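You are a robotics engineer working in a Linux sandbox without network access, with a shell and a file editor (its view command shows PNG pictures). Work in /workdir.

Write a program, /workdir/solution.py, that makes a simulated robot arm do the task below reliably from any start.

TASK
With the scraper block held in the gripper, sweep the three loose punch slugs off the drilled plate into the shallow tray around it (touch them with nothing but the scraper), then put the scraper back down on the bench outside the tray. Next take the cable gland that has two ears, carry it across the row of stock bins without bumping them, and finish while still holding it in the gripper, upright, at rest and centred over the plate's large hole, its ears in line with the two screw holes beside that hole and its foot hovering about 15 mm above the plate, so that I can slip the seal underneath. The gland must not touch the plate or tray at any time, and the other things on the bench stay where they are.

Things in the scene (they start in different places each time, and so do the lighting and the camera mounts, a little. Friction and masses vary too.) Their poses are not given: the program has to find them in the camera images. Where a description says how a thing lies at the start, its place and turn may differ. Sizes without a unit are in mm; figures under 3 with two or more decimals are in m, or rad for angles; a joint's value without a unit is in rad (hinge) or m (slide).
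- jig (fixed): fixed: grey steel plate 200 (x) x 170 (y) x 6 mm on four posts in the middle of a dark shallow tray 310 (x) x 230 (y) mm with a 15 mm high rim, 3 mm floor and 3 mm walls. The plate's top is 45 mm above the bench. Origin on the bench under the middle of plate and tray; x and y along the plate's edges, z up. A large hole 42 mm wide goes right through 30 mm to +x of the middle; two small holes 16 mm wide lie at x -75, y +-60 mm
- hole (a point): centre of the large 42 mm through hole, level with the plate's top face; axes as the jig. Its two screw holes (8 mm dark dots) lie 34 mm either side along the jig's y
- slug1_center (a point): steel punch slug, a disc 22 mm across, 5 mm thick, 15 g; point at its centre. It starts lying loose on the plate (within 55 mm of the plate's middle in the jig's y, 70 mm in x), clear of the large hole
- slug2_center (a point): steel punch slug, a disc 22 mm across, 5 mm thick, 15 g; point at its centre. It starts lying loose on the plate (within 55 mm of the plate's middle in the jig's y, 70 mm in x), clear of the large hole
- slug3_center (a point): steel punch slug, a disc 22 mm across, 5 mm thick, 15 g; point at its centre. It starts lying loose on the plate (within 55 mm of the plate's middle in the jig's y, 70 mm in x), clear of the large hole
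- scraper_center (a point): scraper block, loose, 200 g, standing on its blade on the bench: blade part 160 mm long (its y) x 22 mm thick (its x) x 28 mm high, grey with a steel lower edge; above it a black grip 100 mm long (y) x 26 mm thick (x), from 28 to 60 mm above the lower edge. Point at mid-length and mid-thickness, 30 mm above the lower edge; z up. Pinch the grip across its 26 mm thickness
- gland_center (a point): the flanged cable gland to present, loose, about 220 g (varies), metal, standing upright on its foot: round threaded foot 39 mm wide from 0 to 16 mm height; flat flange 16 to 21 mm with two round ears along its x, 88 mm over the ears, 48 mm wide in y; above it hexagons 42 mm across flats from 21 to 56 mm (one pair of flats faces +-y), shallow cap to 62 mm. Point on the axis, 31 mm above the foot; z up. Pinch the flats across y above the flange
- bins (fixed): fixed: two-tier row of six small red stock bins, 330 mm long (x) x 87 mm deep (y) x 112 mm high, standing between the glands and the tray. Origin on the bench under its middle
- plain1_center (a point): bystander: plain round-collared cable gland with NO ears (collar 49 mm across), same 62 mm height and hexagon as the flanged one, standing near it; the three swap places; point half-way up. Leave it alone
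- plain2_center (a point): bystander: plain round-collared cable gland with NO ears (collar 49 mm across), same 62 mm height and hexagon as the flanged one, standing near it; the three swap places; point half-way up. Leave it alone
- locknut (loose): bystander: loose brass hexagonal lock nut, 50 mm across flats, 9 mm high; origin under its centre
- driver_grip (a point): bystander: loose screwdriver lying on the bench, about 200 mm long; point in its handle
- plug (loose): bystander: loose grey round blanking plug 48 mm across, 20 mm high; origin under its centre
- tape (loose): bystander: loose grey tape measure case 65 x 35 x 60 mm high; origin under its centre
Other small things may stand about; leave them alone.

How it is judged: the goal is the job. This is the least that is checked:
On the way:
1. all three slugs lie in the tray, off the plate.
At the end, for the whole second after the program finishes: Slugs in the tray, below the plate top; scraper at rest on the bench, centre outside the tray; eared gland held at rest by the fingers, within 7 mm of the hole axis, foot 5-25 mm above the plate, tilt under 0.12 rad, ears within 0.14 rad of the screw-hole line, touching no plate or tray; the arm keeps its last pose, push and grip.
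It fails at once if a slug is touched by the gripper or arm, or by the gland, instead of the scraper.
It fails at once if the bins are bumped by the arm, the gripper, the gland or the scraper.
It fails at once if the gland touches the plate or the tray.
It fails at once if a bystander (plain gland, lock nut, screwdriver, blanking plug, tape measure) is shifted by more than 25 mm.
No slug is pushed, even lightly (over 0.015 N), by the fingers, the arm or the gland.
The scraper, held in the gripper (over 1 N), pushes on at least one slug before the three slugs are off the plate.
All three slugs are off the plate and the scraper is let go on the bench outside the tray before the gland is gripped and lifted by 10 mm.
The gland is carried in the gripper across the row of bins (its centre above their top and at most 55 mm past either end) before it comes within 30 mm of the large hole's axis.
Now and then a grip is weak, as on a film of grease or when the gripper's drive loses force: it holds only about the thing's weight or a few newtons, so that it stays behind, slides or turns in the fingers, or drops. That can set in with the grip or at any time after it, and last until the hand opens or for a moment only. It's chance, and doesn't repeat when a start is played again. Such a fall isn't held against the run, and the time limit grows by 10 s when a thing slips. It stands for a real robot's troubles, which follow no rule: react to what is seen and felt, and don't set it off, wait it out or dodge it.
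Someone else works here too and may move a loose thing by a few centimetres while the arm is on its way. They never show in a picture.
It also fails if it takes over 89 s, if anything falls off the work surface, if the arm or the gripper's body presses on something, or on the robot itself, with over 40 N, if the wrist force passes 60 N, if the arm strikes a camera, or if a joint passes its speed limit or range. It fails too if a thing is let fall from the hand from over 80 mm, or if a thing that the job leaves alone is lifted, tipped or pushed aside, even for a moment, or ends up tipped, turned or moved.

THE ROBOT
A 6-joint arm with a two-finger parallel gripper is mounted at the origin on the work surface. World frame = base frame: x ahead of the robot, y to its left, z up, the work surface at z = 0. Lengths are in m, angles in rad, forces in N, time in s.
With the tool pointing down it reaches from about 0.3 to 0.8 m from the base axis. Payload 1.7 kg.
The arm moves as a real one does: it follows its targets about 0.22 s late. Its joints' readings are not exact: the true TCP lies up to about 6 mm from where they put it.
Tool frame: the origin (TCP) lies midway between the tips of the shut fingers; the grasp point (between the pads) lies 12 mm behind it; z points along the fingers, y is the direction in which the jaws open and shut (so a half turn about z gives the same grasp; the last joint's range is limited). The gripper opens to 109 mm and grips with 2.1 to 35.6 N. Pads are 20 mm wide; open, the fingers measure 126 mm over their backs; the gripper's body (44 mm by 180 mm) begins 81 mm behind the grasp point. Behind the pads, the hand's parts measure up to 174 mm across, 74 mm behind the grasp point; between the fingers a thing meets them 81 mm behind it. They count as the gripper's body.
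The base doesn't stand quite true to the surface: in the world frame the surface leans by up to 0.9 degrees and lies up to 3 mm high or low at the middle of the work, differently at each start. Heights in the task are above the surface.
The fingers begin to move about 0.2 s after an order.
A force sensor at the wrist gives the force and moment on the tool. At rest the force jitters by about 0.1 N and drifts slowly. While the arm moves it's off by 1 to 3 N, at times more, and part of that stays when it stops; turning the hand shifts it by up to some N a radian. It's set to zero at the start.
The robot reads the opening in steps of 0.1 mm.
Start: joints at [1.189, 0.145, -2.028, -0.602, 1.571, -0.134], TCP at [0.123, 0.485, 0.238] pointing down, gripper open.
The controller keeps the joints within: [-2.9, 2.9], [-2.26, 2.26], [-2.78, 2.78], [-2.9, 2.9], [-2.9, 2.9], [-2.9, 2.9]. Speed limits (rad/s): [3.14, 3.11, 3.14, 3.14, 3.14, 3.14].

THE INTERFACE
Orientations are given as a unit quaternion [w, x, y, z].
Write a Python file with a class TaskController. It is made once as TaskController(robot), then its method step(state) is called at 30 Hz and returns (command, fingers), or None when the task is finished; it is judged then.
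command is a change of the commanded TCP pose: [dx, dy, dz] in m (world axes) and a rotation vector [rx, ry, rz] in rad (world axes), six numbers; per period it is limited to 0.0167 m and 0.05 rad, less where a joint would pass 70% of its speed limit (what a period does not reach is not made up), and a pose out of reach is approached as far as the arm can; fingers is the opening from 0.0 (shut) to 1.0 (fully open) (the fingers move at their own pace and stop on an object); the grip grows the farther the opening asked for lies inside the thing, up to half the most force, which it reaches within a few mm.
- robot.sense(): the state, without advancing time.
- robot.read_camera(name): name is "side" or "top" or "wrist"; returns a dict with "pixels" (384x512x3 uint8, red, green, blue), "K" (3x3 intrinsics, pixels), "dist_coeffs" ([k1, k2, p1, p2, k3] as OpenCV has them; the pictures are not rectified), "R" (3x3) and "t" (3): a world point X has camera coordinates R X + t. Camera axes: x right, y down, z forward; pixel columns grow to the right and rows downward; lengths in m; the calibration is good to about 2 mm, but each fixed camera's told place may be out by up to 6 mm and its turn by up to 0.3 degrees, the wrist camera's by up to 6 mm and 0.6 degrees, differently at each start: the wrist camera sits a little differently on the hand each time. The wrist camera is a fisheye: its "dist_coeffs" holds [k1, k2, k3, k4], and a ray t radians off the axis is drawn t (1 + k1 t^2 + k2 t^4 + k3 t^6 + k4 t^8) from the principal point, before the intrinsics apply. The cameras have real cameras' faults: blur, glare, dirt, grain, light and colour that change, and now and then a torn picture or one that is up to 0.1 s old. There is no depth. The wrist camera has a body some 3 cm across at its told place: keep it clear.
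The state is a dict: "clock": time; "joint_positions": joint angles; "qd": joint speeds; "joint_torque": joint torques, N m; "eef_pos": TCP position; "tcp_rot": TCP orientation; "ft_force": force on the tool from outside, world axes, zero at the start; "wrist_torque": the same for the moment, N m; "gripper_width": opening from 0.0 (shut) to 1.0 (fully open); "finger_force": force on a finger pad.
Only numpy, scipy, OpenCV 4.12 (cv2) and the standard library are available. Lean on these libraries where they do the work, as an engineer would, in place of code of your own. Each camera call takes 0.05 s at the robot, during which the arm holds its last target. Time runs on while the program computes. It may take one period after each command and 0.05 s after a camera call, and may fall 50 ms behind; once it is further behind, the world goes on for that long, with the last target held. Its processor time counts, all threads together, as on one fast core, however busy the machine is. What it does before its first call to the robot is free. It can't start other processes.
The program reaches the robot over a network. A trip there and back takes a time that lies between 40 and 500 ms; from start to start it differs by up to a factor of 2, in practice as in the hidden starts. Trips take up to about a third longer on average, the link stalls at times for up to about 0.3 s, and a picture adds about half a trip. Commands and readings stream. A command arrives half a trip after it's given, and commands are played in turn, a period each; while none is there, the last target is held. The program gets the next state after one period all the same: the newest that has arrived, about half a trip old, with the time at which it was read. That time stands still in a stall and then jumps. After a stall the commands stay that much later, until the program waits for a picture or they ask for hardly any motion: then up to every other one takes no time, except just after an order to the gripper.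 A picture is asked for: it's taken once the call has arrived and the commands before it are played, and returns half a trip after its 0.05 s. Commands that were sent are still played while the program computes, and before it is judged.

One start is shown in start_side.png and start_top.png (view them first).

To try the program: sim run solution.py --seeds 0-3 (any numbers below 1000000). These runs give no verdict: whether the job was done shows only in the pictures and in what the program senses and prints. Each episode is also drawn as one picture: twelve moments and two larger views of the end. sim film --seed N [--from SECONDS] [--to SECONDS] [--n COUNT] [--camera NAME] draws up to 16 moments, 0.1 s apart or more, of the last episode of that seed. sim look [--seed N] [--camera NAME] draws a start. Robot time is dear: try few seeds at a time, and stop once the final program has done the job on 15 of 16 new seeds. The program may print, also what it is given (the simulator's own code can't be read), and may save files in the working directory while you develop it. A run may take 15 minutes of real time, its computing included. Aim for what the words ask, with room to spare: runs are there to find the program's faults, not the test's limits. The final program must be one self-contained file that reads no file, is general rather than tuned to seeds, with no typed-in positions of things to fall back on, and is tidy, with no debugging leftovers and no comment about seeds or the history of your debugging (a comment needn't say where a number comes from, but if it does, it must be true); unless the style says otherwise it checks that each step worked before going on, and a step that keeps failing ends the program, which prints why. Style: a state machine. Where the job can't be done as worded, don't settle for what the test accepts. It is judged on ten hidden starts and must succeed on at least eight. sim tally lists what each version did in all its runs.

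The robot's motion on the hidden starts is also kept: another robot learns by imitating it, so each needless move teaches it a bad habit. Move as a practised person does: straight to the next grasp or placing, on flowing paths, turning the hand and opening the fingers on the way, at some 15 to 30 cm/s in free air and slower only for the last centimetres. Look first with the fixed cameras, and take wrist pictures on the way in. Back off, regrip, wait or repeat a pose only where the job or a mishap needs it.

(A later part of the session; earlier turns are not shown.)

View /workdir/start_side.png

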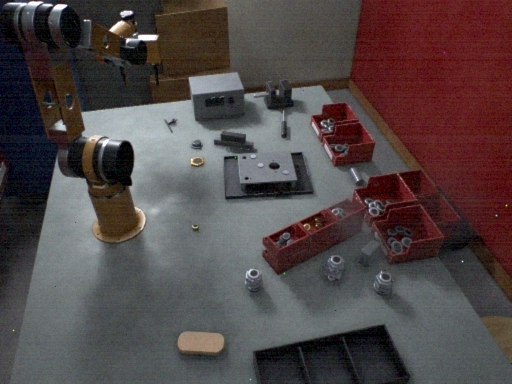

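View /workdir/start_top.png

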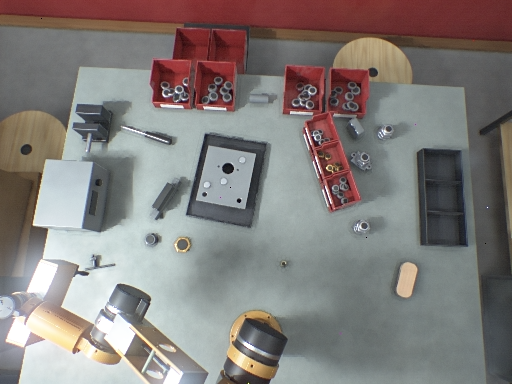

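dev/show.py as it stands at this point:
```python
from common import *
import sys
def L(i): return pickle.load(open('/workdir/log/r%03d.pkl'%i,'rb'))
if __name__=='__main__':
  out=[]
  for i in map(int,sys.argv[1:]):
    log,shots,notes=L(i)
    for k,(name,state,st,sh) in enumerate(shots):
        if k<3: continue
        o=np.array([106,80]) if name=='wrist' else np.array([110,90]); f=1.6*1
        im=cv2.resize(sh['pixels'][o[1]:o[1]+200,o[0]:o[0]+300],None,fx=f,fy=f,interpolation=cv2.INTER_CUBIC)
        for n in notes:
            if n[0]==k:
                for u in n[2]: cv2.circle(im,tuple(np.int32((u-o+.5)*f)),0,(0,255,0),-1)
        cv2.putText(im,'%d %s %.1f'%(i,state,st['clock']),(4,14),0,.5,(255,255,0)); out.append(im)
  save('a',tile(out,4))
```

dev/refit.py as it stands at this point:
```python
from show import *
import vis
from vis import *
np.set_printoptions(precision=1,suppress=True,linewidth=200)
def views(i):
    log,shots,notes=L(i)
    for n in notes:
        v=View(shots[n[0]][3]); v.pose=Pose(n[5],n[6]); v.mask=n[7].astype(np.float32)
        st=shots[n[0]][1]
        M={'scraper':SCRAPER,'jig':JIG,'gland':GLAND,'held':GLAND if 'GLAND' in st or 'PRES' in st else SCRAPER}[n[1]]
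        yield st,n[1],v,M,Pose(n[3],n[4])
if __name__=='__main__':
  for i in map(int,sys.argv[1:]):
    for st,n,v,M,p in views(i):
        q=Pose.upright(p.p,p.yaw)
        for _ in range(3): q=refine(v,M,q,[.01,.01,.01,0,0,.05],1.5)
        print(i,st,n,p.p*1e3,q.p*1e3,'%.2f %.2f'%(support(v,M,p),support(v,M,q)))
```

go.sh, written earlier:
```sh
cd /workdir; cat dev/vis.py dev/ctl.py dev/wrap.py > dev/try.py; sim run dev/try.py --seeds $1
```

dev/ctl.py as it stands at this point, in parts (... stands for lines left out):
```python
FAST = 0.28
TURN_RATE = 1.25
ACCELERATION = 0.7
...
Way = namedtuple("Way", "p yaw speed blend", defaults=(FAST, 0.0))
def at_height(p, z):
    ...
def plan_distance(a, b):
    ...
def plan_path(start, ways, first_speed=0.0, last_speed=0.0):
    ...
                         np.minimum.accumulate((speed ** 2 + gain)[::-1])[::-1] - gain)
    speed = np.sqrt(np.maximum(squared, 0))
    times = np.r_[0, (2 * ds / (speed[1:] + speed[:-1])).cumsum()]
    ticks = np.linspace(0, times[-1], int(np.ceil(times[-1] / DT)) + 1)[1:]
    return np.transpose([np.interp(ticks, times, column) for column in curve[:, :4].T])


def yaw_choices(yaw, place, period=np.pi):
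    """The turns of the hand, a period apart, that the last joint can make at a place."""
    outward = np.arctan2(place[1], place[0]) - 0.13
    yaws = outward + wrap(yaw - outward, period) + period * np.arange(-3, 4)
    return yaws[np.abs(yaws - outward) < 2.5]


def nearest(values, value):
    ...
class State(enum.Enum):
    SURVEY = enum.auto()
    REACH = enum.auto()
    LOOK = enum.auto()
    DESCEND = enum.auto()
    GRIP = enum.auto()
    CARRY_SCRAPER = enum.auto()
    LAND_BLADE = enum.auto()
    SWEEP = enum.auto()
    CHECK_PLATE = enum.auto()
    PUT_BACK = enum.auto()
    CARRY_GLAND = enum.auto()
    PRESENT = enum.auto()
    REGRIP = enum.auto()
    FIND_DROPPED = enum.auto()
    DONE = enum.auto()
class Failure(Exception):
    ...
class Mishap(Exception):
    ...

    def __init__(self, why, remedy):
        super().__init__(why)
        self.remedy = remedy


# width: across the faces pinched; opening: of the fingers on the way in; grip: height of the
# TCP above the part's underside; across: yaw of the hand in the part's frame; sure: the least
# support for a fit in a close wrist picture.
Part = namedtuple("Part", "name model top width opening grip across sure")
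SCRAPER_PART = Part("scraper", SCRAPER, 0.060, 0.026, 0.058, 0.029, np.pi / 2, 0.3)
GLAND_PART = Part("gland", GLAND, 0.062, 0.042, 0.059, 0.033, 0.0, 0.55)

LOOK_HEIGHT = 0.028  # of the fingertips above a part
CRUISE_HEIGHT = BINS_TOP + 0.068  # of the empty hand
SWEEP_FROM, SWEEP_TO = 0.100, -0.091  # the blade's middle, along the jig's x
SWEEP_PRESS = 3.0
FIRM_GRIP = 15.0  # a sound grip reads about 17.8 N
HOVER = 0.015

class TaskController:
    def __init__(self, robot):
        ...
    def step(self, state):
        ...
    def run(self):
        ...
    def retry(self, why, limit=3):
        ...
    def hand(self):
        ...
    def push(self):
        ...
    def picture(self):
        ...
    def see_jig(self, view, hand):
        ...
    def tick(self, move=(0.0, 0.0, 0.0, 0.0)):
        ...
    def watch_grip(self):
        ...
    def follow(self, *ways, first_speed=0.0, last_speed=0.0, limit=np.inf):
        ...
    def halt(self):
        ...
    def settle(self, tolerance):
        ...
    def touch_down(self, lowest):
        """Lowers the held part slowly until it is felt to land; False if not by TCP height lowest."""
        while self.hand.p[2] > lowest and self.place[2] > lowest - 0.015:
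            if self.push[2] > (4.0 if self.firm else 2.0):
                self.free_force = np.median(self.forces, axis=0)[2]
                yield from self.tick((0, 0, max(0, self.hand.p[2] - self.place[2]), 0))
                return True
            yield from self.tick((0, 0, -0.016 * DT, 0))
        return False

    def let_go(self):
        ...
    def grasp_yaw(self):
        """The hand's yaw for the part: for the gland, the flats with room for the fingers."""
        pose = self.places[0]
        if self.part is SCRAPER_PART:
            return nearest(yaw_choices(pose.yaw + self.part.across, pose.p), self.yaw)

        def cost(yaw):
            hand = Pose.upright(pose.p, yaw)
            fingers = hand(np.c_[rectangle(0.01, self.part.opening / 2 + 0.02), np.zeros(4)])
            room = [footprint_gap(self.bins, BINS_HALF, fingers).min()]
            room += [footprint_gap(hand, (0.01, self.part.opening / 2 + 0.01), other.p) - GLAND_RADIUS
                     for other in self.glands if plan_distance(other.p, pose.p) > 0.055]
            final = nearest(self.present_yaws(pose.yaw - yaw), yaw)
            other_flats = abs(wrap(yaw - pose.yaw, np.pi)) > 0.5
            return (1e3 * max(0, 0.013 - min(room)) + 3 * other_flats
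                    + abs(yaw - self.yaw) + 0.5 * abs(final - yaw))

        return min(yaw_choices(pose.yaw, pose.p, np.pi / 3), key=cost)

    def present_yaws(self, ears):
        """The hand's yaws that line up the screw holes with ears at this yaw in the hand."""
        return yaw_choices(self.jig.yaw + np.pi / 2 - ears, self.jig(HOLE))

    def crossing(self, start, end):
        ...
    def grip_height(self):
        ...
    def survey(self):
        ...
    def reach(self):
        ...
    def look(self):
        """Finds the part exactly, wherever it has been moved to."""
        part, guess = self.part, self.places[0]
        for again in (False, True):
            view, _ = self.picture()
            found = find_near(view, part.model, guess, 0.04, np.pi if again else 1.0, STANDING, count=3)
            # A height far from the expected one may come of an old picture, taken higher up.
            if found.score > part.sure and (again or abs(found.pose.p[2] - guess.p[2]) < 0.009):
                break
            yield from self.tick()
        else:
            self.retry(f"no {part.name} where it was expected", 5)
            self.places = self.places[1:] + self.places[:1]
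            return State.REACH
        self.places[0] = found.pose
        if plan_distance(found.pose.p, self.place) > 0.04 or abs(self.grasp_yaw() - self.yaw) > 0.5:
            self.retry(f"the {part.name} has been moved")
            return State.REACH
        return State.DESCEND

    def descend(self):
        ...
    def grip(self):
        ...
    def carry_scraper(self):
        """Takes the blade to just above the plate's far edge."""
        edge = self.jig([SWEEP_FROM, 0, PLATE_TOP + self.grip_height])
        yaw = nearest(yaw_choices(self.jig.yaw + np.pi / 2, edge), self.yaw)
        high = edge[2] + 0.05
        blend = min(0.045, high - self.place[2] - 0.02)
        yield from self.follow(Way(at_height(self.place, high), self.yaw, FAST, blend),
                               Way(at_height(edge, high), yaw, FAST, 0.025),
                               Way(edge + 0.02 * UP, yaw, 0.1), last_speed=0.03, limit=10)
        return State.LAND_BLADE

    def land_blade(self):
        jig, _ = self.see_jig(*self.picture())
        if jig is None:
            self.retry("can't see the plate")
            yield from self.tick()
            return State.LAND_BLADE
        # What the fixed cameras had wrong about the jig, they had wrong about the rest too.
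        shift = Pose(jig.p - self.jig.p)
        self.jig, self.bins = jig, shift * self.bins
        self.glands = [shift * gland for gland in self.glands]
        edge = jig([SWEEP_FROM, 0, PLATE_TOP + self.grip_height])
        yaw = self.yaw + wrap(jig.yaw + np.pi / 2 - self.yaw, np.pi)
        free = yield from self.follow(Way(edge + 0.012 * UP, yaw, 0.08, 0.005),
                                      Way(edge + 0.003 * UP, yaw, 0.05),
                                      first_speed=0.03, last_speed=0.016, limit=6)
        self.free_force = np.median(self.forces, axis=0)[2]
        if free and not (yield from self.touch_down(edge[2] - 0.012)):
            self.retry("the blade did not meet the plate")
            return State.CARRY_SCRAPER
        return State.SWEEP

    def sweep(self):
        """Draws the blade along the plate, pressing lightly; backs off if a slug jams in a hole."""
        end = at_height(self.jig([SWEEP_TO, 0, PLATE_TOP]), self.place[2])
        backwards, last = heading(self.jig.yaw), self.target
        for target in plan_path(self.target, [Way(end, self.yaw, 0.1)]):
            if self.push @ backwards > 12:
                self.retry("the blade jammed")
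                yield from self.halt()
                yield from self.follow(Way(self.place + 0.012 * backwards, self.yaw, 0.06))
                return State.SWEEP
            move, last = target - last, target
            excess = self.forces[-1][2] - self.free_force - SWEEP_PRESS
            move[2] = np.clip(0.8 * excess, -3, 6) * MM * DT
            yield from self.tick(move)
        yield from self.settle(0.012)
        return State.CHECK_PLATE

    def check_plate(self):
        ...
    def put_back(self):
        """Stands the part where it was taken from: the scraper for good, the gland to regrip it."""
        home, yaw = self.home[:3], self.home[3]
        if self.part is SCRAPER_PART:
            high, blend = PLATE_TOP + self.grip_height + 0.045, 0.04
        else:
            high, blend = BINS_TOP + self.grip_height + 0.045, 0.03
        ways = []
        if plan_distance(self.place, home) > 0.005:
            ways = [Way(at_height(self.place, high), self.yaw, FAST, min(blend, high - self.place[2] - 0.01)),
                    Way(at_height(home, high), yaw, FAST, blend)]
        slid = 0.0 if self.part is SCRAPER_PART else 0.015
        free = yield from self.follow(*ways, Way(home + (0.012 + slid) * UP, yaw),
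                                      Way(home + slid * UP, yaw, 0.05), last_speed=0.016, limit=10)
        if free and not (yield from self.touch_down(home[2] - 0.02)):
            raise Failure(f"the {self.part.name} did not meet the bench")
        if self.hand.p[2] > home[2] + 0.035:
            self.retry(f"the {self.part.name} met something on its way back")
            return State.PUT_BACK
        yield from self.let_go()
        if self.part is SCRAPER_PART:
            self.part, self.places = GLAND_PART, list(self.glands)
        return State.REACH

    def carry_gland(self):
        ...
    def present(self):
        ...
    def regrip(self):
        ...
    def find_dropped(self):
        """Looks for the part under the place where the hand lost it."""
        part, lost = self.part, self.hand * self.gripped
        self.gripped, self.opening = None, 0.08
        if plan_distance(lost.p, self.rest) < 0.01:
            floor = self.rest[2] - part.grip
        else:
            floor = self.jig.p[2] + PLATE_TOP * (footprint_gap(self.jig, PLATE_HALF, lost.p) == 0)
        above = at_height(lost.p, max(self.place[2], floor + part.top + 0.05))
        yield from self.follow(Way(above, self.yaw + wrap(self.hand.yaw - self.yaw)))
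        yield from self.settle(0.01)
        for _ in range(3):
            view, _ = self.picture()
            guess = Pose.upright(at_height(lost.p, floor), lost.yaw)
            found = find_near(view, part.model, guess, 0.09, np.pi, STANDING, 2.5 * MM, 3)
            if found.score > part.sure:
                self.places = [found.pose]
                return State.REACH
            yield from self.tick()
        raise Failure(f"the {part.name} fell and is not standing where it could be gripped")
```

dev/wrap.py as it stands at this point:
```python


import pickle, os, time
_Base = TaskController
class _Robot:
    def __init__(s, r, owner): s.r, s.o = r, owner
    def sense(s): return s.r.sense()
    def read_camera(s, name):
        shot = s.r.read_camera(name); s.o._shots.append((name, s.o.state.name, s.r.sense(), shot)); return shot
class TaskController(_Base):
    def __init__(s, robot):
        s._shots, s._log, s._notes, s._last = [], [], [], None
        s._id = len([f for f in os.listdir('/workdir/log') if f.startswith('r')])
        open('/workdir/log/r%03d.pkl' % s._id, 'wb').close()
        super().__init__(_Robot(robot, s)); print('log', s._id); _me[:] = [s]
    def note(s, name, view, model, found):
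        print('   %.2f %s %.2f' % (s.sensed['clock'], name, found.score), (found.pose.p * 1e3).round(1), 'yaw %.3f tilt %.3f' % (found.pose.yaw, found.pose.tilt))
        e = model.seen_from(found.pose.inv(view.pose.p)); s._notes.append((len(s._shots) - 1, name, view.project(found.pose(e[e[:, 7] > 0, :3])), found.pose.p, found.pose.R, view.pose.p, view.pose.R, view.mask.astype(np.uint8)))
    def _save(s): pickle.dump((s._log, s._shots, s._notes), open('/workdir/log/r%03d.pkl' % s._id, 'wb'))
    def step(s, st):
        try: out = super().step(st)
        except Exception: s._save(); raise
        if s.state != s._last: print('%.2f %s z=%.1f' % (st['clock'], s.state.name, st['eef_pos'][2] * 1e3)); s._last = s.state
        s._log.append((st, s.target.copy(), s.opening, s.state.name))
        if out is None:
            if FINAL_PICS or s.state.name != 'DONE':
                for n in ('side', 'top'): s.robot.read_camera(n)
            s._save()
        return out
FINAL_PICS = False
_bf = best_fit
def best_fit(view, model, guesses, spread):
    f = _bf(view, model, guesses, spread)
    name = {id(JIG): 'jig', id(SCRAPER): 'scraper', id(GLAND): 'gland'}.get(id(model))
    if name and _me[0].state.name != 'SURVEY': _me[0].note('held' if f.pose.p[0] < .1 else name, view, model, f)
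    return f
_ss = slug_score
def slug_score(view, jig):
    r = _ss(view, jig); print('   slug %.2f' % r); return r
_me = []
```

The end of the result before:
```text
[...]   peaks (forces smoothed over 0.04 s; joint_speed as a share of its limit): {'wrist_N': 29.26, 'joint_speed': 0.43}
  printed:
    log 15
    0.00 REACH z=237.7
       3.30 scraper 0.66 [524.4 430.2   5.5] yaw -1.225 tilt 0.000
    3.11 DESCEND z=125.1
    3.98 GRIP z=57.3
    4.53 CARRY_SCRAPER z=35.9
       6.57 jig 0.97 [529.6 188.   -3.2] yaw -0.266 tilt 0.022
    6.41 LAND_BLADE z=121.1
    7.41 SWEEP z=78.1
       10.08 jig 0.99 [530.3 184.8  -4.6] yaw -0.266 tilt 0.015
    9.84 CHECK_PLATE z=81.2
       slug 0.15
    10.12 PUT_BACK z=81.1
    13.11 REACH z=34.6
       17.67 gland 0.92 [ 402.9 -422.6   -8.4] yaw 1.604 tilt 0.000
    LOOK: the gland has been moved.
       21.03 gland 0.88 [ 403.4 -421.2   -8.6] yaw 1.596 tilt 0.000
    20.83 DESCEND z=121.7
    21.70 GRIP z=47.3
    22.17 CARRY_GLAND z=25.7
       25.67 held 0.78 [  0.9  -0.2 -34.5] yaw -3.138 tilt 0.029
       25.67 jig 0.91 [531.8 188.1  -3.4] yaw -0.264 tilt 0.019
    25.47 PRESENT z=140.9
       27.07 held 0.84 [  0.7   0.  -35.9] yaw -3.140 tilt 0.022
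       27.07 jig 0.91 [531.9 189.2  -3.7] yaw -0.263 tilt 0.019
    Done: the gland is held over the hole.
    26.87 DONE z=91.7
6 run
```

```bash
cd /workdir/dev; python3 plot.py 15 0 30 11 0 30; python3 show.py 11 13 14
```

View /workdir/pics/b.png

View /workdir/pics/a.png

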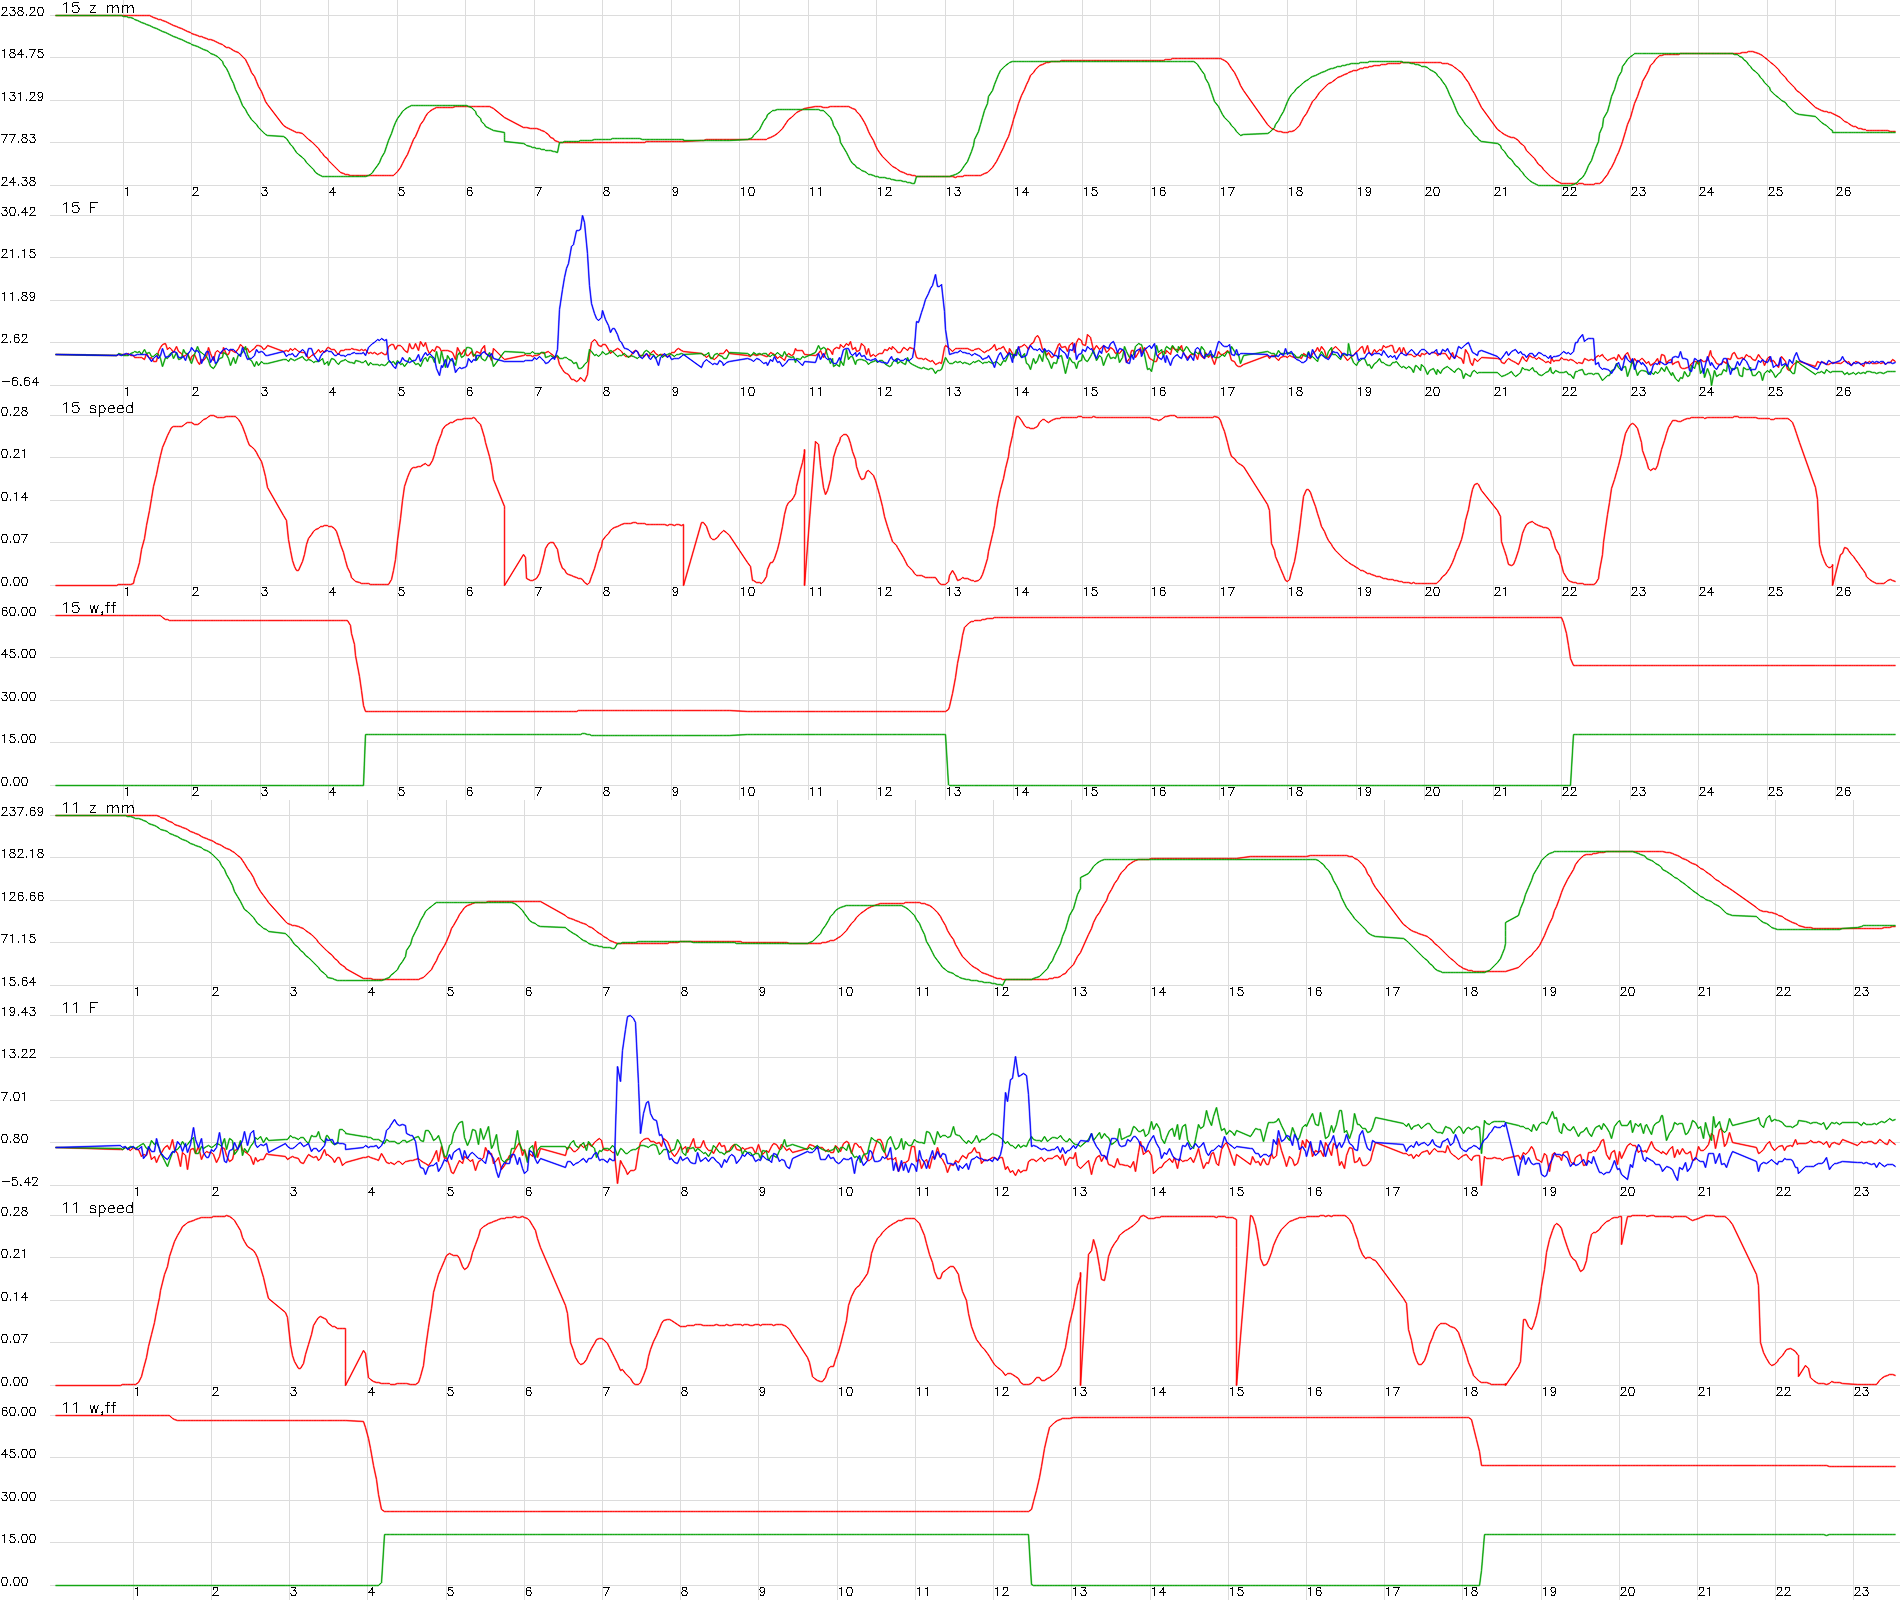

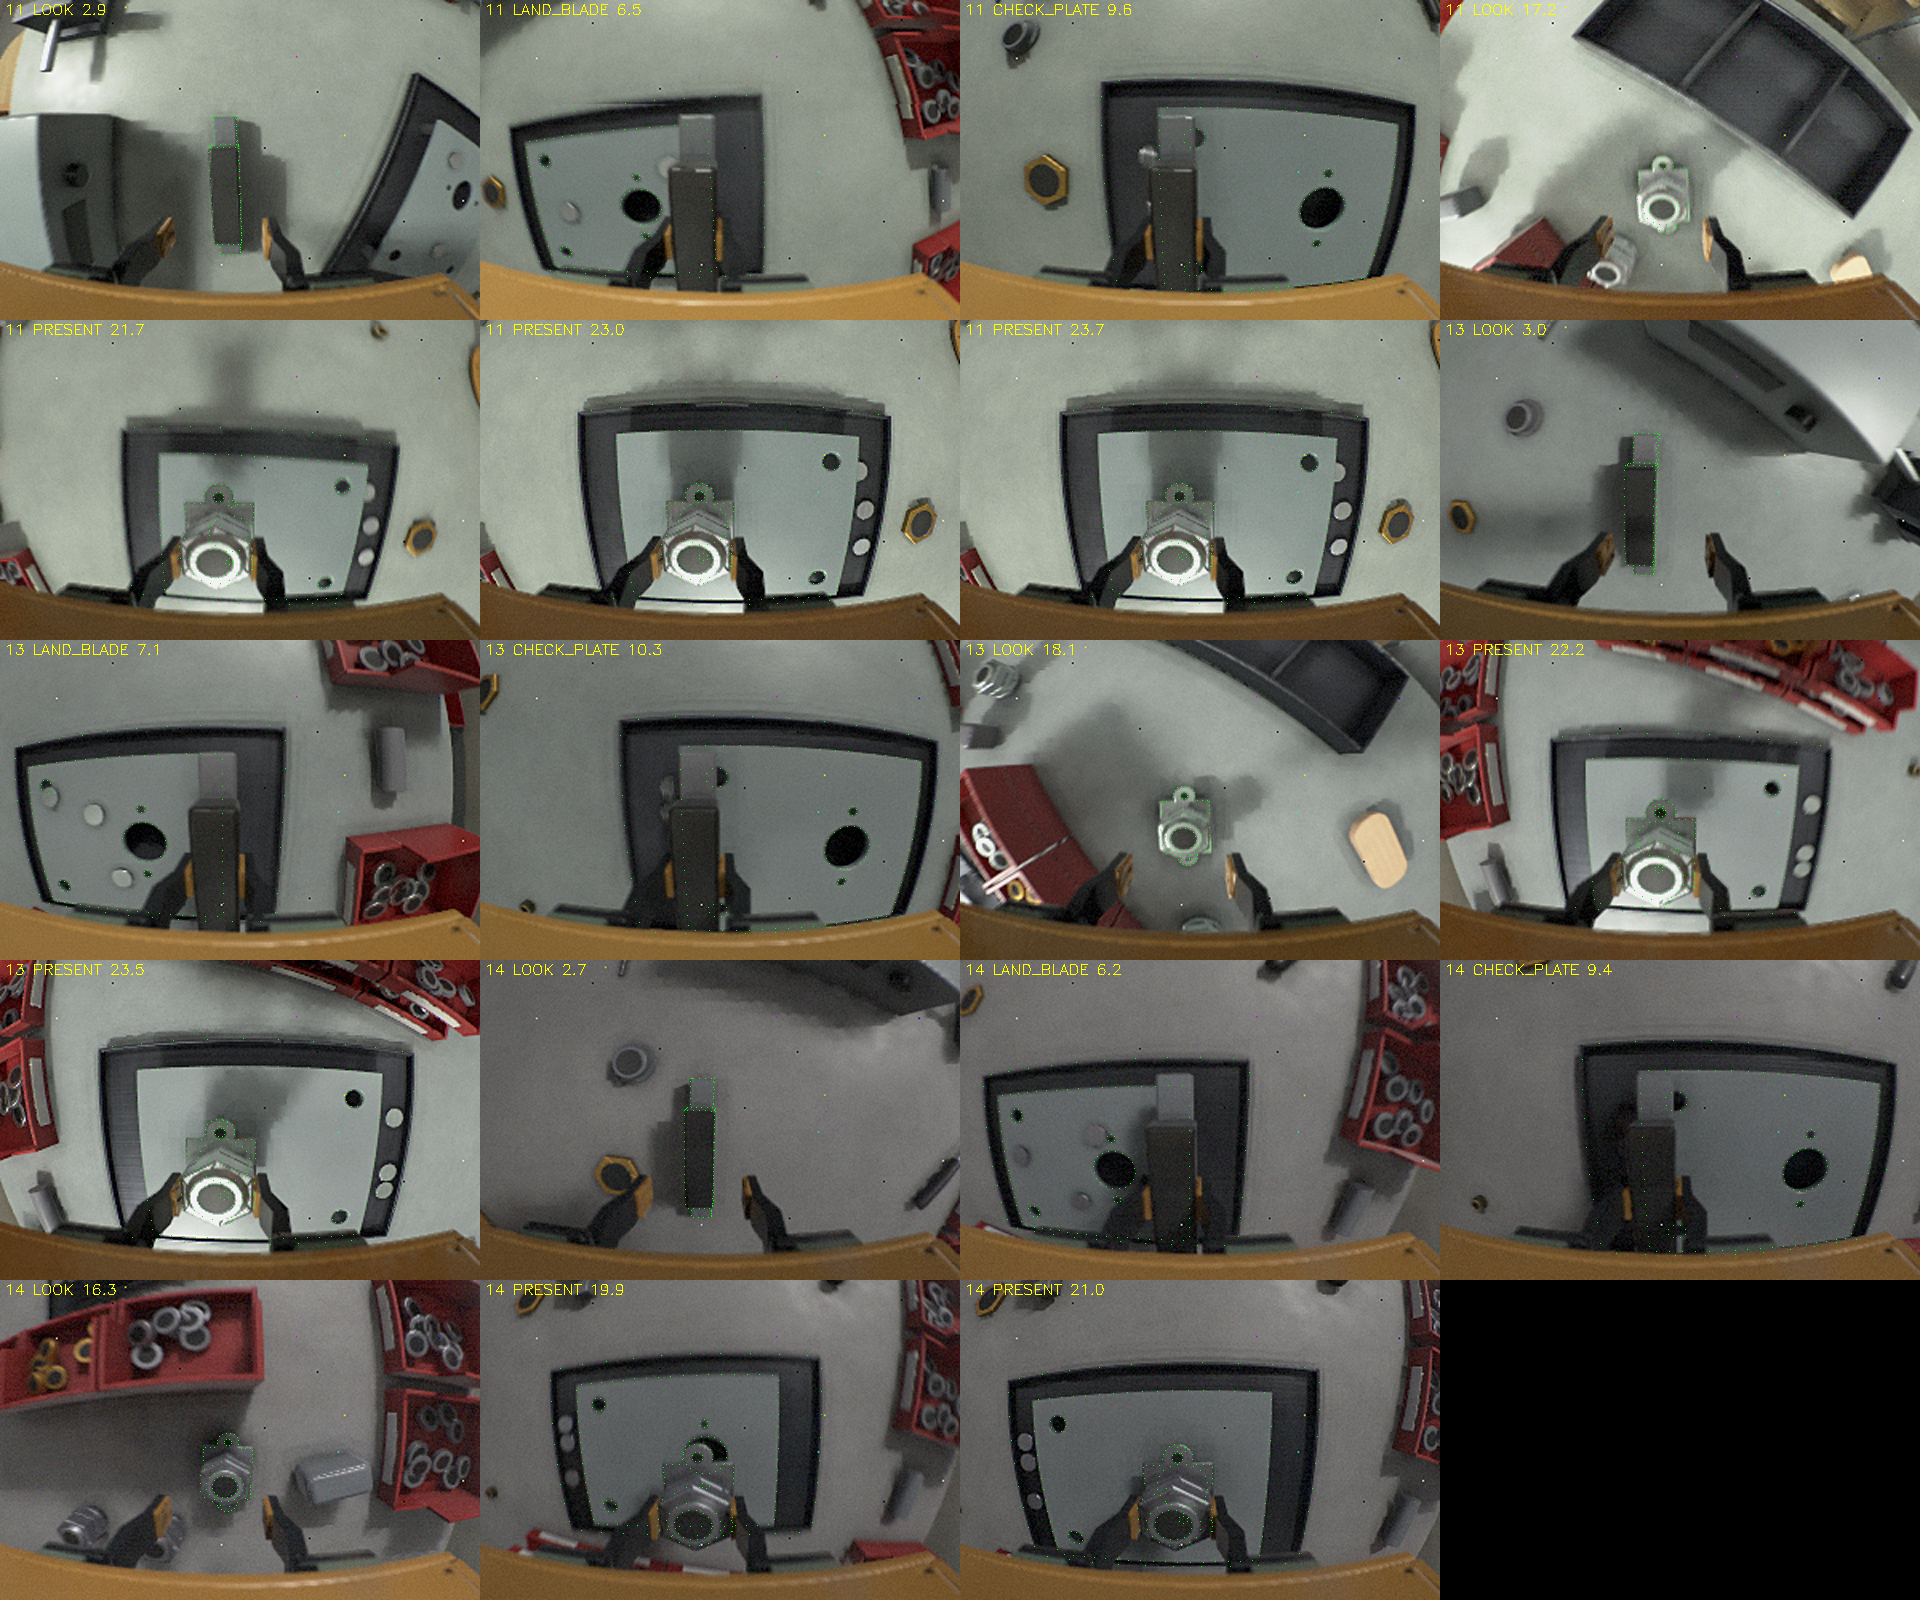

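```bash
cd /workdir/dev; cat > t10.py <<'E'
from refit import *
import glob
np.set_printoptions(precision=2)
rng=np.random.default_rng(0)
for i in range(1,16):
    log,shots,notes=L(i); vs=[View(shots[0][3]),View(shots[1][3])]; jig=find_jig(vs[0]).pose; bins=find_bins(vs,jig).pose
    for st,n,v,M,p in views(i):
        if n=='gland':
            G=find_glands(vs,bins,reach_between(jig.p[1]-.08,-REACH)); o=[]
            for g in G:
                f=find_near(v,GLAND,g.pose,.03,np.pi,STANDING,count=3); o.append('%.2f/%.2f/%.2f(%d)'%(f.score,support(v,FLANGE,f.pose),support(v,CAP,f.pose),np.linalg.norm(f.pose.p-p.p)*1e3))
            print(i,'gland',*o)
        if n=='scraper':
            o=[]
            for k in range(12):
                a=k*np.pi/6; f=find_near(v,SCRAPER,Pose.upright(p.p+.15*heading(a),0),.04,np.pi,STANDING,count=3); o.append(f.score)
            print(i,'scraper %.2f'%support(v,SCRAPER,refine(v,SCRAPER,p,STANDING)),np.sort(o)[::-1][:5])
E
python3 t10.py
```

```text
1 scraper 0.47 [0.38 0.36 0.29 0.26 0.25]
1 gland 0.69/0.69/0.90(1) 0.39/0.05/0.88(230) 0.33/0.32/0.23(446) 0.42/0.12/0.77(187)
2 scraper 0.48 [0.36 0.35 0.31 0.29 0.26]
2 gland 0.85/0.78/0.98(0) 0.36/0.37/0.40(390) 0.36/0.06/0.92(89) 0.31/0.37/0.27(176)
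3 scraper 0.64 [0.45 0.43 0.41 0.37 0.36]
4 scraper 0.47 [0.37 0.29 0.26 0.25 0.24]
4 gland 0.69/0.65/0.89(0) 0.01/0.01/0.00(356) 0.42/0.19/0.79(202) 0.43/0.14/0.77(153)
5 scraper 0.54 [0.34 0.34 0.33 0.33 0.3 ]
5 scraper 0.51 [0.4  0.39 0.34 0.34 0.32]
5 gland 0.69/0.61/0.89(0) 0.15/0.18/0.00(311) 0.38/0.45/0.00(126) 0.30/0.23/0.53(310)
6 scraper 0.37 [0.28 0.28 0.26 0.25 0.21]
7 scraper 0.57 [0.38 0.31 0.3  0.3  0.27]
7 gland 0.71/0.67/0.93(0) 0.36/0.17/0.64(186) 0.38/0.45/0.27(262) 0.34/0.10/0.95(77)
8 scraper 0.58 [0.4  0.36 0.34 0.33 0.32]
8 gland 0.85/0.87/0.95(0) 0.48/0.19/0.96(99) 0.36/0.31/0.55(308) 0.36/0.12/0.93(107)
9 scraper 0.45 [0.4  0.33 0.32 0.29 0.26]
9 gland 0.71/0.65/0.94(0) 0.39/0.07/0.89(160) 0.46/0.14/0.92(126) 0.35/0.50/0.12(418)
10 scraper 0.57 [0.43 0.36 0.3  0.3  0.29]
10 gland 0.83/0.85/0.93(0) 0.59/0.41/0.97(238) 0.31/0.52/0.15(65) 0.00/0.00/0.00(346)
11 scraper 0.67 [0.47 0.4  0.32 0.32 0.31]
11 gland 0.87/0.87/0.93(1) 0.34/0.41/0.30(409) 0.01/0.01/0.00(136) 0.42/0.38/0.55(323)
12 scraper 0.66 [0.44 0.42 0.31 0.27 0.26]
12 gland 0.70/0.67/0.96(3) 0.43/0.15/0.96(152) 0.46/0.67/0.20(252) 0.52/0.14/0.96(180)
13 scraper 0.71 [0.33 0.31 0.31 0.3  0.29]
13 gland 0.89/0.91/0.96(0) 0.24/0.29/0.00(130) 0.57/0.57/0.68(300) 0.32/0.26/0.39(427)
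14 scraper 0.67 [0.41 0.34 0.29 0.24 0.23]
14 gland 0.62/0.62/0.87(0) 0.28/0.29/0.00(115) 0.34/0.37/0.04(196) 0.47/0.50/0.40(262)
15 scraper 0.63 [0.43 0.41 0.4  0.37 0.36]
15 gland 0.92/0.92/0.98(0) 0.47/0.08/0.87(172) 0.43/0.07/0.94(85) 0.27/0.14/0.33(368)
15 gland 0.88/0.90/0.94(0) 0.66/0.55/0.93(179) 0.48/0.14/0.90(87) 0.00/0.00/0.00(332)
```

```bash
cd /workdir/dev; python3 - <<'E'
s=open('ctl.py').read()
def R(a,b,n=1):
    global s
    assert s.count(a)>=1,a
    s=s.replace(a,b)
R('''def yaw_choices(yaw, place, period=np.pi):
    """The turns of the hand, a period apart, that the last joint can make at a place."""''','''def yaw_choices(yaw, place, period=np.pi, limit=2.4):
    """The yaws of the hand, a period apart, that keep the last joint within limit at a place."""''')
R("< 2.5]","< limit]")
R('''sure: the least
# support for a fit in a close wrist picture.''','''signs: the least
# support that each of its marks has in a close wrist picture.''')
R("across sure","across signs"); R("np.pi / 2, 0.3)","np.pi / 2, {SCRAPER: 0.35})"); R("0.0, 0.55)","0.0, {FLANGE: 0.38, CAP: 0.6})")
R('''LOOK_HEIGHT = ''','''

def is_part(view, part, pose):
    return all(support(view, model, pose) > least for model, least in part.signs.items())


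LOOK_HEIGHT = ''')
s=s.replace("0.6})\n\n\n\ndef","0.6})\n\n\ndef")
R("if found.score > part.sure and (again or abs(found.pose.p[2] - guess.p[2]) < 0.009):","level = again or abs(found.pose.p[2] - guess.p[2]) < 0.01\n            if level and is_part(view, part, found.pose):")
R("if found.score > part.sure:","if is_part(view, part, found.pose):")
R('''        pose = self.places[0]
        if self.part is SCRAPER_PART:
            return nearest(yaw_choices(pose.yaw + self.part.across, pose.p), self.yaw)
''','''        pose = self.places[0]
        limit = 2.4 if self.state is State.REACH else 2.8  # leaves room to correct the first choice
        if self.part is SCRAPER_PART:
            return nearest(yaw_choices(pose.yaw + self.part.across, pose.p, np.pi, limit), self.yaw)
        wanted = 0.014 if self.state is State.REACH else 0.008
        stay = 1 if self.state is State.REACH else 6
''')
R("0.013 - min(room)","wanted - min(room)"); R("+ abs(yaw - self.yaw) + 0.5","+ stay * abs(yaw - self.yaw) + 0.5"); R("pose.p, np.pi / 3), key","pose.p, np.pi / 3, limit), key")
R('''        edge = jig([SWEEP_FROM, 0, PLATE_TOP + self.grip_height])
        yaw = self.yaw + wrap''','''        # How far the blade hangs below the TCP: as seen, and as a level bench would have it.
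        hang = (self.grip_height + self.home[2] - jig.p[2]) / 2
        edge = jig([SWEEP_FROM, 0, PLATE_TOP + hang])
        yaw = self.yaw + wrap''')
R("Way(edge + 0.012 * UP, yaw, 0.08, 0.005),","Way(edge + 0.013 * UP, yaw, 0.08, 0.004),"); R("Way(edge + 0.003 * UP, yaw, 0.05)","Way(edge + 0.005 * UP, yaw, 0.04)")
R("Way(edge + 0.02 * UP, yaw, 0.1)","Way(edge + 0.024 * UP, yaw, 0.1)")
R('''        while self.hand.p[2] > lowest and self.place[2] > lowest - 0.015:
''','''        clock = None
        while self.hand.p[2] > lowest and self.place[2] > lowest - 0.015:
''')
R('''            yield from self.tick((0, 0, -0.016 * DT, 0))
''','''            fresh, clock = self.sensed["clock"] != clock, self.sensed["clock"]
            yield from self.tick((0, 0, -0.016 * DT * fresh, 0))
''')
R('''        for target in plan_path(self.target, [Way(end, self.yaw, 0.1)]):''','''        for i, target in enumerate(plan_path(self.target, [Way(end, self.yaw, 0.1)])):''')
R('''            move[2] = np.clip(0.8 * excess, -3, 6) * MM * DT
''','''            if i * DT > 0.5:  # until then the force still shows the landing
                move[2] = np.clip(0.8 * excess, -3, 5) * MM * DT
''')
R("Way(home + (0.012 + slid) * UP, yaw),","Way(home + (0.015 + slid) * UP, yaw),"); R("Way(home + slid * UP, yaw, 0.05)","Way(home + (0.002 + slid) * UP, yaw, 0.05)")
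open('ctl.py','w').write(s)
s=open('wrap.py').read()
s=s.replace("        print('   %.2f %s %.2f'","        if VERBOSE: print('   %.2f %s %.2f'").replace("if s.state != s._last: print","if s.state != s._last and VERBOSE: print").replace("FINAL_PICS = False","FINAL_PICS = VERBOSE = False")
s=s.replace("            s._save()\n        return out","""            s._save()
            if not VERBOSE: print(' '.join('%s%.0f' % (n[1][0], n[3][2] * 1e3) for n in s._notes))
        return out""")
open('wrap.py','w').write(s)
E
sh go.sh 16-27 | grep -v -e drawn -e printed -e '^    Done' | sed 's/peaks (forces.*limit)://'
```

```text
seed 16: ran (23.66 s, 0.41 s of it while the program computed)
   {'wrist_N': 16.31, 'joint_speed': 0.51}; upsets: ['scraper was moved 20 mm at 2.1 s']
    log 19
       slug 0.11
    s2 j-0 j-1 g4 h-33 j0 h-33 j0
seed 17: ran (23.72 s, 0.41 s of it while the program computed)
   {'wrist_N': 20.26, 'joint_speed': 0.57}
    log 17
       slug 0.18
    s4 j-0 j-1 g-5 h-31 j-0 h-31 j-1
seed 18: ran (27.68 s, 0.47 s of it while the program computed)
   {'wrist_N': 14.51, 'joint_speed': 0.53}; upsets: ['scraper was moved 35 mm at 2.9 s']
    log 16
       slug 0.10
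    s-5 j1 j0 g2 h-34 h-34 j2 h-34 h-37 j1 h-34 h-33 j0 h-34 h-35 j0
seed 19: ran (26.16 s, 0.43 s of it while the program computed)
   {'wrist_N': 19.24, 'joint_speed': 0.24}
    log 18
       slug 0.15
    CARRY_GLAND: the grip on the gland is weak.
    s1 j-1 j-2 g-4 h-31 h-31 j2 h-32 h-34 j-1
seed 20: ran (25.48 s, 0.36 s of it while the program computed)
   {'wrist_N': 13.64, 'joint_speed': 0.41}; upsets: ['scraper was moved 26 mm at 2.0 s']
    log 20
       slug 0.10
    CARRY_GLAND: the grip on the gland is weak.
    s-5 j-3 j-4 g3 h-33 j-3 h-35 j-3
seed 21: ran (27.34 s, 0.36 s of it while the program computed)
   {'wrist_N': 17.4, 'joint_speed': 0.46}
    log 21
       slug 0.17
    LOOK: no gland where it was expected.
    s-7 j-1 j-1 g4 g2 g-2 h-33 j-0 h-35 j-1
seed 22: ran (23.0 s, 0.36 s of it while the program computed)
   {'wrist_N': 13.76, 'joint_speed': 0.29}
    log 22
       slug 0.23
    s-5 j-3 j-6 g2 h-36 j-3 h-36 j-4
seed 23: ran (24.91 s, 0.42 s of it while the program computed)
   {'wrist_N': 19.83, 'joint_speed': 0.44}; upsets: ['scraper was moved 27 mm at 1.8 s']
    log 23
       slug 0.23
    s-3 j-2 j-1 g1 h-33 j-0 h-33 j-1
seed 24: ran (25.66 s, 0.36 s of it while the program computed)
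   {'wrist_N': 14.4, 'joint_speed': 0.34}; upsets: ['scraper was moved 35 mm at 1.8 s']
    log 24
       slug 0.17
    s3 j0 j-3 g-2 h-35 j-0 h-36 j-1
seed 25: ran (24.34 s, 0.38 s of it while the program computed)
   {'wrist_N': 14.2, 'joint_speed': 0.28}
    log 25
       slug 0.14
    s-3 j-3 j-6 g-0 h-33 j-3 h-33 j-4
seed 26: ran (25.19 s, 0.38 s of it while the program computed)
   {'wrist_N': 20.67, 'joint_speed': 0.45}
    log 26
       slug 0.16
    s-8 j-6 j-7 g-4 h-32 j-6 h-32 j-6
seed 27: ran (25.94 s, 0.37 s of it while the program computed)
   {'wrist_N': 15.23, 'joint_speed': 0.27}; upsets: ['scraper was moved 32 mm at 1.9 s']
    log 27
       slug 0.17
    s4 j0 j1 g1 h-37 j3 h-37 j2 h-37 j2
12 run
```

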